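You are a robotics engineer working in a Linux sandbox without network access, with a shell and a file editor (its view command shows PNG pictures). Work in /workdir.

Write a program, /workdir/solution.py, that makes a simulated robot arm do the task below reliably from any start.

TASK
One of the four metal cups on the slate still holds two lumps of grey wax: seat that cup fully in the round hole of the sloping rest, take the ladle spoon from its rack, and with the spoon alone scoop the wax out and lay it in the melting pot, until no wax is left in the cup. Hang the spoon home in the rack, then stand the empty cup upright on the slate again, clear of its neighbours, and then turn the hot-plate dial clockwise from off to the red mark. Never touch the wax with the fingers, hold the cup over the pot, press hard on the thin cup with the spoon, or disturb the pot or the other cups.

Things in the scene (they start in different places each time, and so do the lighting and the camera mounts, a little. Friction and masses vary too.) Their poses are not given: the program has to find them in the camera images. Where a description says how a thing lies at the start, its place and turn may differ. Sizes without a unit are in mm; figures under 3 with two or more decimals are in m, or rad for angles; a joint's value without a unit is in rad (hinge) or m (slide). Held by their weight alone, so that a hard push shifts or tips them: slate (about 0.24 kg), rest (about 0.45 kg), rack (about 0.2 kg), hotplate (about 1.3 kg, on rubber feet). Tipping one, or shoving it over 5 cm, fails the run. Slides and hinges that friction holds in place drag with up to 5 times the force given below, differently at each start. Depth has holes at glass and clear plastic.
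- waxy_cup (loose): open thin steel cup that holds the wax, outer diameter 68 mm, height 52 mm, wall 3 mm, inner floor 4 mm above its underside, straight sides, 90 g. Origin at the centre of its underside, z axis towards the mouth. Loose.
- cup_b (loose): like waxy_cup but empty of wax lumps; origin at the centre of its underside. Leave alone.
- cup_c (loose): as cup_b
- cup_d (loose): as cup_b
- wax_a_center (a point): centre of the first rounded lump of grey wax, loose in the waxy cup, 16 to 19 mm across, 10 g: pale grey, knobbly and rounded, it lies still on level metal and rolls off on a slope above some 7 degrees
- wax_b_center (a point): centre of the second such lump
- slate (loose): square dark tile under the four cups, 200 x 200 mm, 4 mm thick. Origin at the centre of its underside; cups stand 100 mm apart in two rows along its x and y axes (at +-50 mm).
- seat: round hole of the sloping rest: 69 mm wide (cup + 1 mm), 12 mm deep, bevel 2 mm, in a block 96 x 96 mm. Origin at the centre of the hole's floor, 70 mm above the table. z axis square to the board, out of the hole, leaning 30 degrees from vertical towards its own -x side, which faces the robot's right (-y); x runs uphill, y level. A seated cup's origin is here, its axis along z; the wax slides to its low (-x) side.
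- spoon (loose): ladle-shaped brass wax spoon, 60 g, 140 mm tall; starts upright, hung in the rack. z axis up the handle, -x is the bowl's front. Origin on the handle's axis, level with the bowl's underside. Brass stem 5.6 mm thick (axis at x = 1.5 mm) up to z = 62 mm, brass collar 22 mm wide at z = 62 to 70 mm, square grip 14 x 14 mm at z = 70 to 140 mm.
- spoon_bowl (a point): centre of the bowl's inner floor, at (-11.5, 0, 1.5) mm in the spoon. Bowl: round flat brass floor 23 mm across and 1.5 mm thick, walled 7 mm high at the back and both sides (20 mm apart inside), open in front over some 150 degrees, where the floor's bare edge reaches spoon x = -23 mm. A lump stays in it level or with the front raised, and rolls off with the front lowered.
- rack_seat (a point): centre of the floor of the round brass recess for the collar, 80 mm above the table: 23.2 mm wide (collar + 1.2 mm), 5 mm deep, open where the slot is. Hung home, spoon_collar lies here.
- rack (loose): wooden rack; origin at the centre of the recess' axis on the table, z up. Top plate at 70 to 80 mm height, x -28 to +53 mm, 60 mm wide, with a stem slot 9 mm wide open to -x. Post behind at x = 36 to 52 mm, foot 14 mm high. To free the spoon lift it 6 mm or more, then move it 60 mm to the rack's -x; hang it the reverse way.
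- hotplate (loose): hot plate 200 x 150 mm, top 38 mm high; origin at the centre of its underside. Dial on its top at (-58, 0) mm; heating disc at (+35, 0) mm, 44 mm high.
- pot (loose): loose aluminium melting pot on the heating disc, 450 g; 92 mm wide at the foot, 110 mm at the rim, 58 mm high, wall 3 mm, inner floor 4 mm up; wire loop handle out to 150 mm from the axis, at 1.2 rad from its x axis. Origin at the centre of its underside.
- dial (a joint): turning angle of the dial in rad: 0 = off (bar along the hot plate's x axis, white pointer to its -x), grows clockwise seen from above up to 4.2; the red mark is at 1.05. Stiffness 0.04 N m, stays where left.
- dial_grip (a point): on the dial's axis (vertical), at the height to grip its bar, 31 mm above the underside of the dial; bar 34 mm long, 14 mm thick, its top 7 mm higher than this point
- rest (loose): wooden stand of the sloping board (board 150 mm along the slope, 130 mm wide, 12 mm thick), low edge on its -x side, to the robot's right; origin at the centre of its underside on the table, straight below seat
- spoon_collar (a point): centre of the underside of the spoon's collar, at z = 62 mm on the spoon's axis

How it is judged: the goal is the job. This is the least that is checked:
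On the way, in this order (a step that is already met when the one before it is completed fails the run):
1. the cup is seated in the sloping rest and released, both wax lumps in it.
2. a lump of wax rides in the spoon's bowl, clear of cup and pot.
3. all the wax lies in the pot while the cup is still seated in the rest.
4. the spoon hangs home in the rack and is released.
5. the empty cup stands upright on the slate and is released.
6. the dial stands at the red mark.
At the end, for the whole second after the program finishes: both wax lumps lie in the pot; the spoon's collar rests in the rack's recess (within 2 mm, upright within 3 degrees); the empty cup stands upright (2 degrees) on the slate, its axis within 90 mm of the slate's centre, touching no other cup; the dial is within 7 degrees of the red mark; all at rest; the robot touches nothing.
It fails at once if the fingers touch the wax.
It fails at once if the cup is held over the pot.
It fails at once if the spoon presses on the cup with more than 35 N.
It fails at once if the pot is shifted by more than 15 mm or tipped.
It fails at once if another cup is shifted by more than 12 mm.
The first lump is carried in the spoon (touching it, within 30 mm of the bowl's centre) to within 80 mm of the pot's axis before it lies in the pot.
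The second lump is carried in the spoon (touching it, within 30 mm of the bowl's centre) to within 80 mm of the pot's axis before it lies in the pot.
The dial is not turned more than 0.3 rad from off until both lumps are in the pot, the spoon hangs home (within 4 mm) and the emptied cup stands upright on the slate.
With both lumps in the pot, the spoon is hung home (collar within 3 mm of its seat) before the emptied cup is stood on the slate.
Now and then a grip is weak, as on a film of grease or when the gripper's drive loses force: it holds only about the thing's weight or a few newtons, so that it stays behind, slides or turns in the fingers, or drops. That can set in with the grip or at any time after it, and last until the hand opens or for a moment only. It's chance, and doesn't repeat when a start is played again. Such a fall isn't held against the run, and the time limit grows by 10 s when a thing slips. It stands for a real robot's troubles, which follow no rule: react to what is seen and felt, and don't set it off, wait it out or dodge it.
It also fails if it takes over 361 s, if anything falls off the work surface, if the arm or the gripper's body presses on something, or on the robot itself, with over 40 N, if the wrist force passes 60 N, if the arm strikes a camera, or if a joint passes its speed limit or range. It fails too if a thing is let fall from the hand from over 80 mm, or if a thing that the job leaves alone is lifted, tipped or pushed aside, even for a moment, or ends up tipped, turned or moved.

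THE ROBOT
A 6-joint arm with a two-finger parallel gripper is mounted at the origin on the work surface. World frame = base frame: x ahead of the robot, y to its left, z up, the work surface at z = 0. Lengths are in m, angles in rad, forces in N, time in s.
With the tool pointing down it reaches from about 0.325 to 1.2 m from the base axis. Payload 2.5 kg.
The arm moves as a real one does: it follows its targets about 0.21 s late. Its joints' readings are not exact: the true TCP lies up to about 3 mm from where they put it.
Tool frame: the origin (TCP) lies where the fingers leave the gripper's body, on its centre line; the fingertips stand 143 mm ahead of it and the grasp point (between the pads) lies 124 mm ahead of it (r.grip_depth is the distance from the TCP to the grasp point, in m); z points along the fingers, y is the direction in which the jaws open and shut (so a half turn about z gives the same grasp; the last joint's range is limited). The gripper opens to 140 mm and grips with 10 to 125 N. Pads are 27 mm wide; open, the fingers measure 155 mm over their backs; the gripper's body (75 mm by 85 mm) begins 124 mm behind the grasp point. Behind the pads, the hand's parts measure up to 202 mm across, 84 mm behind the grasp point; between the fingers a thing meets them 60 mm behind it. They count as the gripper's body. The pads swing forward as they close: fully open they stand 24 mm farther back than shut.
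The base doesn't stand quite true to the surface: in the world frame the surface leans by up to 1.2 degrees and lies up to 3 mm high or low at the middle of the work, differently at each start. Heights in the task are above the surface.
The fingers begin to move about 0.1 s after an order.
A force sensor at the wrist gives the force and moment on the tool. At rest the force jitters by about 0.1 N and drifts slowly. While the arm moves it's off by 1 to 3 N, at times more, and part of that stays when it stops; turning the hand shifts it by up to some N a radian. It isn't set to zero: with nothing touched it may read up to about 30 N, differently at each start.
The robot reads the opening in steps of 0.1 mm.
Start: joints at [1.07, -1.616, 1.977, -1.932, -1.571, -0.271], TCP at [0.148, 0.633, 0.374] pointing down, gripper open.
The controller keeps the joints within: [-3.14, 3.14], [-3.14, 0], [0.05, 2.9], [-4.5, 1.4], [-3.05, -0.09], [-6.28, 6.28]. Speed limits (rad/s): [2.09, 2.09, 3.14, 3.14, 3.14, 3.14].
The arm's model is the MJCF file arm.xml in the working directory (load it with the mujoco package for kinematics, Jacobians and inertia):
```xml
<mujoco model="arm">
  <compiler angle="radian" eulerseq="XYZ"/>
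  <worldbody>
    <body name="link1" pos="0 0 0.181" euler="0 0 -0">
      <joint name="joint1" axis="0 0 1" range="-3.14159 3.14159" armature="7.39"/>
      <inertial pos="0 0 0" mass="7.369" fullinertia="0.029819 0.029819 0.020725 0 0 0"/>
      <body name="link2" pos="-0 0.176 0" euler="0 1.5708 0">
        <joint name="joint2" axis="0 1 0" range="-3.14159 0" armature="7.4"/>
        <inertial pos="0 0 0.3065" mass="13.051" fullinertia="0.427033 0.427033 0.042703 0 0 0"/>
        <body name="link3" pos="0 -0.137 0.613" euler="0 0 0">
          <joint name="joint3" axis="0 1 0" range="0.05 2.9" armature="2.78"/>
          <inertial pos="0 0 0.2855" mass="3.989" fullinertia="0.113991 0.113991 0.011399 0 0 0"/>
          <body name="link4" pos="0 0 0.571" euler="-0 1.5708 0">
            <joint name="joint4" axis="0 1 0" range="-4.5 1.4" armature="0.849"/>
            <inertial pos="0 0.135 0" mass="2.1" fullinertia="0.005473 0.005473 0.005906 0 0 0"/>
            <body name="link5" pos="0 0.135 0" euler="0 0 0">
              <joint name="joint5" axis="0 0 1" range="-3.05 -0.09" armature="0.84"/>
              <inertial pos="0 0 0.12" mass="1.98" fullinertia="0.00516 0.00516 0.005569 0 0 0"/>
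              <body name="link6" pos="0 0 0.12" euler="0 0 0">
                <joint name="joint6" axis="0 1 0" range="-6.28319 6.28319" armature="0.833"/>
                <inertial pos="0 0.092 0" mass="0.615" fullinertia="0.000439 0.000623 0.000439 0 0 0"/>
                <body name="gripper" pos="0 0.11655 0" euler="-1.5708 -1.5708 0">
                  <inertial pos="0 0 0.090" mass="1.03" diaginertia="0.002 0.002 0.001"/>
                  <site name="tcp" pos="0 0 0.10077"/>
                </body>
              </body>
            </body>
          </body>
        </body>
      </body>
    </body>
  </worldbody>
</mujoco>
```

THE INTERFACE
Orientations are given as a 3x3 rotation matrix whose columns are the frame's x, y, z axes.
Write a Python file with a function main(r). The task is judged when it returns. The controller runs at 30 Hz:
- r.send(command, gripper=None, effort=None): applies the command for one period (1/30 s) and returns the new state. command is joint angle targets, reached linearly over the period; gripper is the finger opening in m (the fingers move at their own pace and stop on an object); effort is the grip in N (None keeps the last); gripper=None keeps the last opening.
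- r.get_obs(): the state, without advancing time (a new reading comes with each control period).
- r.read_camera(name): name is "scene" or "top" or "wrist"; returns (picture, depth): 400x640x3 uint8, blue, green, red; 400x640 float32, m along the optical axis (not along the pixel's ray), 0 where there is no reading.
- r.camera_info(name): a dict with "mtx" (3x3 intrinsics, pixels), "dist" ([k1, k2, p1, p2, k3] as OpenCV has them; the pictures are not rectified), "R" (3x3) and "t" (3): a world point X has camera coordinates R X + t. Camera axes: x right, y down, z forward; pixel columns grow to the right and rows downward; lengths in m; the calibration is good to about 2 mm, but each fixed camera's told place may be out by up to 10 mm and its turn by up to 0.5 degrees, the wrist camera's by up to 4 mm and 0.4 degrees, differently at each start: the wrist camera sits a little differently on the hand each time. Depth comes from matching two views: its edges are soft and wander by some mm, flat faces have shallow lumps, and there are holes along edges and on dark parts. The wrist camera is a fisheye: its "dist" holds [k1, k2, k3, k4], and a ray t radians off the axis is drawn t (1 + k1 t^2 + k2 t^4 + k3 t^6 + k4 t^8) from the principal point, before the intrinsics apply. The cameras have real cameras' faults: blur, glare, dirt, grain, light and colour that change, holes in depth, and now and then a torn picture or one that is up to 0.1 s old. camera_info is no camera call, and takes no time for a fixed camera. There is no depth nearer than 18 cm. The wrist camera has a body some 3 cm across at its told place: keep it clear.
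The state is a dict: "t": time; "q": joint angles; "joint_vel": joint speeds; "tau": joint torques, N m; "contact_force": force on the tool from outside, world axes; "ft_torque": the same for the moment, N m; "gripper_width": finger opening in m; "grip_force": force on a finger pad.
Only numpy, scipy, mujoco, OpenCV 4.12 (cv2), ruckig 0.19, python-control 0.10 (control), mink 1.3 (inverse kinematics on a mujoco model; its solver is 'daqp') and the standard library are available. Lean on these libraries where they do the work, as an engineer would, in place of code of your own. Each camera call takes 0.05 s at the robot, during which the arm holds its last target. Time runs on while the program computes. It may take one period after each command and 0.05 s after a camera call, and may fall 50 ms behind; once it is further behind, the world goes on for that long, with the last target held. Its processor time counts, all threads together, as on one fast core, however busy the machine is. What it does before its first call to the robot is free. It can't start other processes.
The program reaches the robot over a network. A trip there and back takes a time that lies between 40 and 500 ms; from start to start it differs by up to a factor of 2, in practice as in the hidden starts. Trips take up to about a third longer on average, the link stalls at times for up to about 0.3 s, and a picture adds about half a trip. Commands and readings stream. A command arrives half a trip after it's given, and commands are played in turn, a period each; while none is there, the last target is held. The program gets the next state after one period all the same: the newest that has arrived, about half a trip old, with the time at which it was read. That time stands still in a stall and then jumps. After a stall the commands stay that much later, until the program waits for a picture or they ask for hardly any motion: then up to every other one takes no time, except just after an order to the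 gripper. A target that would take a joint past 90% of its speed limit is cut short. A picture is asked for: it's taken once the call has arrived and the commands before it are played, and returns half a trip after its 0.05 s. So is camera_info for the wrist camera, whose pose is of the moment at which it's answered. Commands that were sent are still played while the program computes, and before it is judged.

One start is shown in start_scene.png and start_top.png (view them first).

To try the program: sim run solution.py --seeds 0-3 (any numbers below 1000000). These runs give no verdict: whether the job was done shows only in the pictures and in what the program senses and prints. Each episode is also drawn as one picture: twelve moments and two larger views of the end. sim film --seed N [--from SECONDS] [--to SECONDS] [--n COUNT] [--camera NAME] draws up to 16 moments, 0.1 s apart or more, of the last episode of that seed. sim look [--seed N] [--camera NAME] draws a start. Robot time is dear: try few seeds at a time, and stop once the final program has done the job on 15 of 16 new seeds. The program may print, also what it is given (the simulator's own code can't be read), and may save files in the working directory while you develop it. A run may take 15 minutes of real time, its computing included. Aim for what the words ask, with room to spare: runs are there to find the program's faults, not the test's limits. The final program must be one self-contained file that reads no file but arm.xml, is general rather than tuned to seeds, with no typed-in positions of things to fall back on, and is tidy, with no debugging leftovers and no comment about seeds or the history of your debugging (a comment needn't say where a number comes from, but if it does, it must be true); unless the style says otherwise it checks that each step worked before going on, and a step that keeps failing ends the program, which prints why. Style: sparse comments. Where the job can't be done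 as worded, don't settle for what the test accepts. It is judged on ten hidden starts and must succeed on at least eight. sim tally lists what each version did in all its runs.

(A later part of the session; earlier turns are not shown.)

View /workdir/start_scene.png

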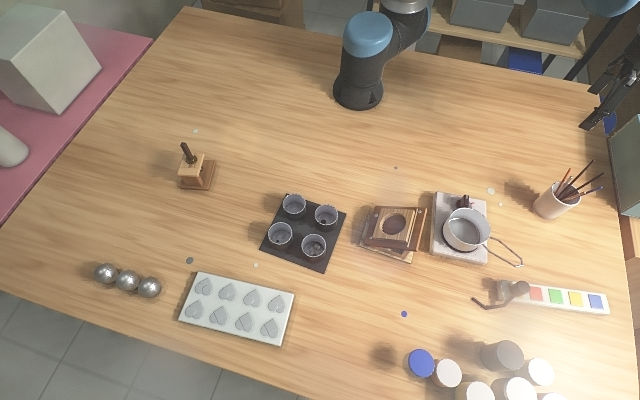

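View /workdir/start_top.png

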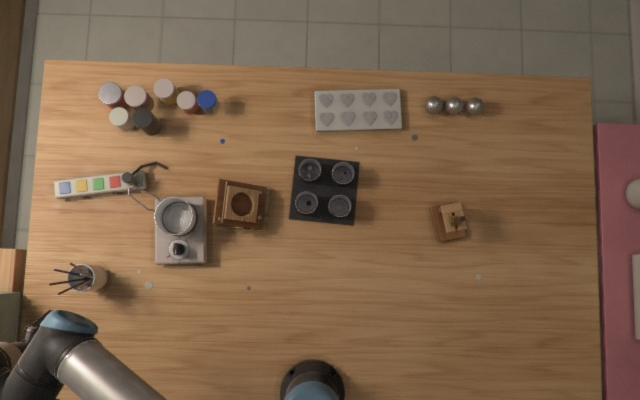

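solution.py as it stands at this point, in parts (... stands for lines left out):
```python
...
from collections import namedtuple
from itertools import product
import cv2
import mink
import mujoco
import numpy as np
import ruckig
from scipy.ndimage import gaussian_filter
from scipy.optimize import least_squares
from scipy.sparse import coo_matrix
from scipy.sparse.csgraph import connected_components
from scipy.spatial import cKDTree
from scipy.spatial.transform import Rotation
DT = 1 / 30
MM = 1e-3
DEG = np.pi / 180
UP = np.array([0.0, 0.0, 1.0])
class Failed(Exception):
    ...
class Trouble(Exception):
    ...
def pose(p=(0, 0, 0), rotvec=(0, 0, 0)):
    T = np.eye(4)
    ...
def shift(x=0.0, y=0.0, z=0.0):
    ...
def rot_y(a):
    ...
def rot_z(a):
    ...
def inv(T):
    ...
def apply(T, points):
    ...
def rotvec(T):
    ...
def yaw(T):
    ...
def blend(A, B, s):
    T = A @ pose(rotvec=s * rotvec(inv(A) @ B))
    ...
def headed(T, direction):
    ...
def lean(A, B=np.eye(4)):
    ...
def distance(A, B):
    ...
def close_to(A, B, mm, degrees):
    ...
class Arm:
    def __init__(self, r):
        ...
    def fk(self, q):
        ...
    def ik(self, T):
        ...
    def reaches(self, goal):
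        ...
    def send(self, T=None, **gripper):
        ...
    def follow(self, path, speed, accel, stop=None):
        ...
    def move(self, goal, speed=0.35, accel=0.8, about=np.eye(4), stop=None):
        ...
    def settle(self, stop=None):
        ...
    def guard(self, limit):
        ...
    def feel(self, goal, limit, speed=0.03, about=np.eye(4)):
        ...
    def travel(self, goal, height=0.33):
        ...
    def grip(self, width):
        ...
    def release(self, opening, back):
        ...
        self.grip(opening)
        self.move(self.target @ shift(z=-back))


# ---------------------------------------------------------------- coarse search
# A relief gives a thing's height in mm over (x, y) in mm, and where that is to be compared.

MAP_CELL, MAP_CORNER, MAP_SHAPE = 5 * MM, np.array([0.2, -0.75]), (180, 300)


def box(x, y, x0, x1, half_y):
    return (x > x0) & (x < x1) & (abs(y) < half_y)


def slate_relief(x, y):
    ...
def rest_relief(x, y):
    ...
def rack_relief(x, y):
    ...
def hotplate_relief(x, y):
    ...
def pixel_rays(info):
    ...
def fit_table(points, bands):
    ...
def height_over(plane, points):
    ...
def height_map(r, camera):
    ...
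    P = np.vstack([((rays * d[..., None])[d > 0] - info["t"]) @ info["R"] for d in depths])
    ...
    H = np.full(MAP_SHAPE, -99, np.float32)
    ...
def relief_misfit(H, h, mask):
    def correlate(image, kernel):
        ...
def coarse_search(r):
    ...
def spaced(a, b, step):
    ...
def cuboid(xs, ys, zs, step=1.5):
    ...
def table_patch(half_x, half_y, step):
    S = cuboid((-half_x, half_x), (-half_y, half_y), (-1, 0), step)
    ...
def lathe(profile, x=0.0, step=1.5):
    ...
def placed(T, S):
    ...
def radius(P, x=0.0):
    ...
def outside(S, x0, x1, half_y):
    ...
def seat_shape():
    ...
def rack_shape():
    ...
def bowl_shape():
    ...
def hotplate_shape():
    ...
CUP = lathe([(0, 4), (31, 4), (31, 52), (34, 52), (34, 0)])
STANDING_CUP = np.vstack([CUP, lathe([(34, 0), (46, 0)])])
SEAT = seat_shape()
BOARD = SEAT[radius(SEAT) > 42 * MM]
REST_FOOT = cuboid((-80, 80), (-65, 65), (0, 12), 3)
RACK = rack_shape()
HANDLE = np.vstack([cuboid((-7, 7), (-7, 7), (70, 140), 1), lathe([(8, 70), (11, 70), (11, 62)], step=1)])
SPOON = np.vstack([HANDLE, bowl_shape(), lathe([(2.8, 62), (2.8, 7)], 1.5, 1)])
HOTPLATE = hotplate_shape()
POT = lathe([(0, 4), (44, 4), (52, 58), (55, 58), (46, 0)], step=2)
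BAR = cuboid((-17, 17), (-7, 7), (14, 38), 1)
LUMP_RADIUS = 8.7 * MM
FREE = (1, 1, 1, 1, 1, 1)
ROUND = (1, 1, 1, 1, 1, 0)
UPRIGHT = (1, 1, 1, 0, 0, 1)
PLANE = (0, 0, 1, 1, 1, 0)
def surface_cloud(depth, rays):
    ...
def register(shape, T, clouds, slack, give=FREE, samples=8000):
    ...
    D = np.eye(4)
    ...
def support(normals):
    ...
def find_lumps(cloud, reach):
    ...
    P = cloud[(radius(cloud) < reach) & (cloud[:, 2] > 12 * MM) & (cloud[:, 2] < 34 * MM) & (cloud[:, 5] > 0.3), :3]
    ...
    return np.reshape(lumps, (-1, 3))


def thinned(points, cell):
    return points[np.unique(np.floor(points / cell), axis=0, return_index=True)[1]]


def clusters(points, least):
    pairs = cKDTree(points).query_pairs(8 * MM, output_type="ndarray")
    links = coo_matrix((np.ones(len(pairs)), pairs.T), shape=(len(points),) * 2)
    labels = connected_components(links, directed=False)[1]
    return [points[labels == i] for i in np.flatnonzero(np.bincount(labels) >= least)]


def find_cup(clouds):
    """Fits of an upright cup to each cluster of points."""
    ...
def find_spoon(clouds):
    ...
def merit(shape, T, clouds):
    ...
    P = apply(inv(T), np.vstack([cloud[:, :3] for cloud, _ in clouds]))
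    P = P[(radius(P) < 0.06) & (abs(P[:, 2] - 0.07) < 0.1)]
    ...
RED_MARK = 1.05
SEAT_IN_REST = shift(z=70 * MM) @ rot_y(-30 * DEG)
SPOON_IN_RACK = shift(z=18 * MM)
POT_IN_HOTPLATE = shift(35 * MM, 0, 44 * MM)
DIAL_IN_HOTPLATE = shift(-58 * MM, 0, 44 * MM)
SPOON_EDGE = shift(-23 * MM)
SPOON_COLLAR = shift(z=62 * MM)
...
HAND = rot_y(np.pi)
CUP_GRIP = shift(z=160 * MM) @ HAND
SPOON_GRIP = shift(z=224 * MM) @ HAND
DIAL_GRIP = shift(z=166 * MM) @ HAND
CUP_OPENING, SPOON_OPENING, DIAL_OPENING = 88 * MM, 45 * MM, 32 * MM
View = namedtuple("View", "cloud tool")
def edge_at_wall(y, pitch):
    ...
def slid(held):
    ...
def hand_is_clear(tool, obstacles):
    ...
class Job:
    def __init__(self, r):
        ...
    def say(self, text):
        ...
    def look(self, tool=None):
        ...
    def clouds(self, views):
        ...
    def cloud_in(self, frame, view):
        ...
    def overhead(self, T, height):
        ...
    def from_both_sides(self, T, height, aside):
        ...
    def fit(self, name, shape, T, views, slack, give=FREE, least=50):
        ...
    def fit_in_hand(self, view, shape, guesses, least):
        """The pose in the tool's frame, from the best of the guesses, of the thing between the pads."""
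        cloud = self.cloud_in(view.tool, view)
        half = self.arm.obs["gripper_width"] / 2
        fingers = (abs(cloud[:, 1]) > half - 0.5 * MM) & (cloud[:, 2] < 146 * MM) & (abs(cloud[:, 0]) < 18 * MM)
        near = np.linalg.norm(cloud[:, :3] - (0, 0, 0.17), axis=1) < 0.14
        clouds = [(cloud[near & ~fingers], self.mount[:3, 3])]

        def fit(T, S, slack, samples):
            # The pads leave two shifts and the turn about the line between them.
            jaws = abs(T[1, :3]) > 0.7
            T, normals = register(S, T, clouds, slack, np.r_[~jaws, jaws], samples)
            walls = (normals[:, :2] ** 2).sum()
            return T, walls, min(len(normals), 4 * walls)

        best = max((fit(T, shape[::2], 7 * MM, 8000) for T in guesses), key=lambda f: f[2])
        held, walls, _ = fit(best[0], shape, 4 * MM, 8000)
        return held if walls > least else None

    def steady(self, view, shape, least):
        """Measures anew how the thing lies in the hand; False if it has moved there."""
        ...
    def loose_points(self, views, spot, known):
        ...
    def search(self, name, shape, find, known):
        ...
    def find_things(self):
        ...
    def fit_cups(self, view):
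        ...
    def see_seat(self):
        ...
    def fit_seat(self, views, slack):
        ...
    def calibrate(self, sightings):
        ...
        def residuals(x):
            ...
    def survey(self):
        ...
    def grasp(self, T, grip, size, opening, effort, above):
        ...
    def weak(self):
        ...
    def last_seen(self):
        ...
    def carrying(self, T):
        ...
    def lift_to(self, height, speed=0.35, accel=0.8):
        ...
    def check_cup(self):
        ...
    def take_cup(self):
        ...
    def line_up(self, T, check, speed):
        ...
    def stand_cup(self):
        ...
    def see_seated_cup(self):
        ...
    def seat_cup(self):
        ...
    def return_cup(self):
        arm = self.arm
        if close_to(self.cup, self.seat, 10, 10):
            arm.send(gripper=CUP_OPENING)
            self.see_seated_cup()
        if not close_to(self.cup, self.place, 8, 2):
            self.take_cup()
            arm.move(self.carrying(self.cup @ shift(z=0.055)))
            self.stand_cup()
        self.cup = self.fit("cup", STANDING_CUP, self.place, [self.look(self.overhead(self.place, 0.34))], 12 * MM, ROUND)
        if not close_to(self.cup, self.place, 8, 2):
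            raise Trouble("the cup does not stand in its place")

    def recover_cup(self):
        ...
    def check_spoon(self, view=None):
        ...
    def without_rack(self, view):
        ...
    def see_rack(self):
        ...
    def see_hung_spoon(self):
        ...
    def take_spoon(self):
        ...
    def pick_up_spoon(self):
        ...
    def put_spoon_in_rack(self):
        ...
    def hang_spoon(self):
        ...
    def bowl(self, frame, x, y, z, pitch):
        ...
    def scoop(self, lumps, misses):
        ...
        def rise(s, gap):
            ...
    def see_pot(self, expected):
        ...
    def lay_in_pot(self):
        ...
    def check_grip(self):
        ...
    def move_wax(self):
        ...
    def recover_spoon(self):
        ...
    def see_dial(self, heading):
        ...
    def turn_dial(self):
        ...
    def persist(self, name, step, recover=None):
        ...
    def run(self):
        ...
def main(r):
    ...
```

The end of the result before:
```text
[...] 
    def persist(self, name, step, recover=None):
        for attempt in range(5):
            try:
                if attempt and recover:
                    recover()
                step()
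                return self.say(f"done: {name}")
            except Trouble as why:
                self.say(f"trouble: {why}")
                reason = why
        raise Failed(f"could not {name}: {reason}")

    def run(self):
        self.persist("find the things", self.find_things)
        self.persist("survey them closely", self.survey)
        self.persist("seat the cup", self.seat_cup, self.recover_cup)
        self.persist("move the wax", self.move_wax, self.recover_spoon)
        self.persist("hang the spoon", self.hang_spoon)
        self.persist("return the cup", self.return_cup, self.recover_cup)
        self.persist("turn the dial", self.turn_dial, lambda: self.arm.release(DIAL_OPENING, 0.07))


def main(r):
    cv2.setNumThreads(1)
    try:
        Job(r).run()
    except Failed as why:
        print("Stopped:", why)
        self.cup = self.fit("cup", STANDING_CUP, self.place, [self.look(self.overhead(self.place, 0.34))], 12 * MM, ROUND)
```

```bash
cd /workdir; python - <<'E'
s=open('solution.py').read()
def rep(a,b):
    global s
    assert s.count(a)==1,a; s=s.replace(a,b)
rep('''        self.cup = self.fit("cup", STANDING_CUP, self.place, [self.look(self.overhead(self.place, 0.34))], 12 * MM, ROUND)''','''        view = self.look(self.overhead(self.place, 0.34))
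        self.cup = self.fit("cup", STANDING_CUP, self.place, [view], 12 * MM, ROUND)''')
rep("def fit(T, S, slack, samples):","def fit(T, S, slack):")
rep("np.r_[~jaws, jaws], samples)","np.r_[~jaws, jaws])")
rep("7 * MM, 8000)","7 * MM)"); rep("4 * MM, 8000)","4 * MM)")
rep("def clusters(points, least):\n","def clusters(points, least):\n    if len(points) < least:\n        return []\n")
rep("MAP_CELL, MAP_CORNER, MAP_SHAPE =","# The height maps cover the table in front of the robot.\nMAP_CELL, MAP_CORNER, MAP_SHAPE =")
open('solution.py','w').write(s)
E
python -c "import solution"; sim run solution.py --seeds 100-107 > f1.txt; grep -v "done: [fsr]\|printed" f1.txt | cut -c1-150
```

```text
seed 100: ran (194.62 s, 8.95 s of it while the program computed)
  peaks (forces smoothed over 0.04 s; joint_speed as a share of its limit): {'wrist_N': 15.1, 'joint_speed': 0.46}
    [ 93.8 s] lumps in the pot: 1
    [125.2 s] lumps in the pot: 2
    [128.5 s] done: move the wax
    [149.0 s] done: hang the spoon
    [177.2 s] the dial stands at -0.2 deg
    [192.8 s] the dial stands at 60.0 deg
    [192.8 s] done: turn the dial
seed 101: ran (192.2 s, 8.87 s of it while the program computed)
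  peaks (forces smoothed over 0.04 s; joint_speed as a share of its limit): {'wrist_N': 10.7, 'joint_speed': 0.62}
    [ 93.3 s] lumps in the pot: 1
    [123.5 s] lumps in the pot: 2
    [126.3 s] done: move the wax
    [147.4 s] done: hang the spoon
    [175.7 s] the dial stands at 1.1 deg
    [190.4 s] the dial stands at 60.8 deg
    [190.4 s] done: turn the dial
seed 102: ran (195.06 s, 8.74 s of it while the program computed)
  peaks (forces smoothed over 0.04 s; joint_speed as a share of its limit): {'wrist_N': 9.67, 'joint_speed': 0.46}
    [ 93.4 s] lumps in the pot: 1
    [125.6 s] lumps in the pot: 2
    [129.0 s] done: move the wax
    [149.9 s] done: hang the spoon
    [178.2 s] the dial stands at 3.2 deg
    [193.3 s] the dial stands at 60.5 deg
    [193.3 s] done: turn the dial
seed 103: ran (191.58 s, 8.98 s of it while the program computed)
  peaks (forces smoothed over 0.04 s; joint_speed as a share of its limit): {'wrist_N': 18.84, 'joint_speed': 0.55}
    [ 92.9 s] lumps in the pot: 1
    [123.3 s] lumps in the pot: 2
    [126.1 s] done: move the wax
    [146.5 s] done: hang the spoon
    [174.5 s] the dial stands at 1.7 deg
    [189.8 s] the dial stands at 60.9 deg
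    [189.8 s] done: turn the dial
seed 104: ran (184.98 s, 9.08 s of it while the program computed)
  peaks (forces smoothed over 0.04 s; joint_speed as a share of its limit): {'wrist_N': 13.0, 'joint_speed': 0.52}
    [ 88.6 s] lumps in the pot: 1
    [118.2 s] lumps in the pot: 2
    [121.0 s] done: move the wax
    [141.3 s] done: hang the spoon
    [168.1 s] the dial stands at -0.3 deg
    [183.2 s] the dial stands at 59.3 deg
    [183.2 s] done: turn the dial
seed 105: ran (190.49 s, 9.0 s of it while the program computed)
  peaks (forces smoothed over 0.04 s; joint_speed as a share of its limit): {'wrist_N': 12.43, 'joint_speed': 0.55}
    [ 91.6 s] lumps in the pot: 1
    [122.4 s] lumps in the pot: 2
    [125.3 s] done: move the wax
    [145.3 s] done: hang the spoon
    [173.3 s] the dial stands at 0.4 deg
    [188.7 s] the dial stands at 60.1 deg
    [188.7 s] done: turn the dial
seed 106: ran (214.48 s, 9.65 s of it while the program computed)
  peaks (forces smoothed over 0.04 s; joint_speed as a share of its limit): {'wrist_N': 12.75, 'joint_speed': 0.52}
    [104.0 s] lumps in the pot: 1
    [150.2 s] lumps in the pot: 2
    [153.1 s] done: move the wax
    [172.3 s] done: hang the spoon
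    [197.7 s] the dial stands at -0.3 deg
    [212.7 s] the dial stands at 60.3 deg
    [212.7 s] done: turn the dial
seed 107: ran (193.53 s, 9.11 s of it while the program computed)
  peaks (forces smoothed over 0.04 s; joint_speed as a share of its limit): {'wrist_N': 12.15, 'joint_speed': 0.52}
    [ 93.4 s] lumps in the pot: 1
    [124.0 s] lumps in the pot: 2
    [126.8 s] done: move the wax
    [147.6 s] done: hang the spoon
    [176.4 s] the dial stands at -0.2 deg
    [191.7 s] the dial stands at 60.4 deg
    [191.7 s] done: turn the dial
seed 100 drawn, picture: /workdir/pics/film_49_100.png
seed 101 drawn, picture: /workdir/pics/film_49_101.png
seed 102 drawn, picture: /workdir/pics/film_49_102.png
seed 103 drawn, picture: /workdir/pics/film_49_103.png
seed 104 drawn, picture: /workdir/pics/film_49_104.png
seed 105 drawn, picture: /workdir/pics/film_49_105.png
seed 106 drawn, picture: /workdir/pics/film_49_106.png
seed 107 drawn, picture: /workdir/pics/film_49_107.png
8 run
```

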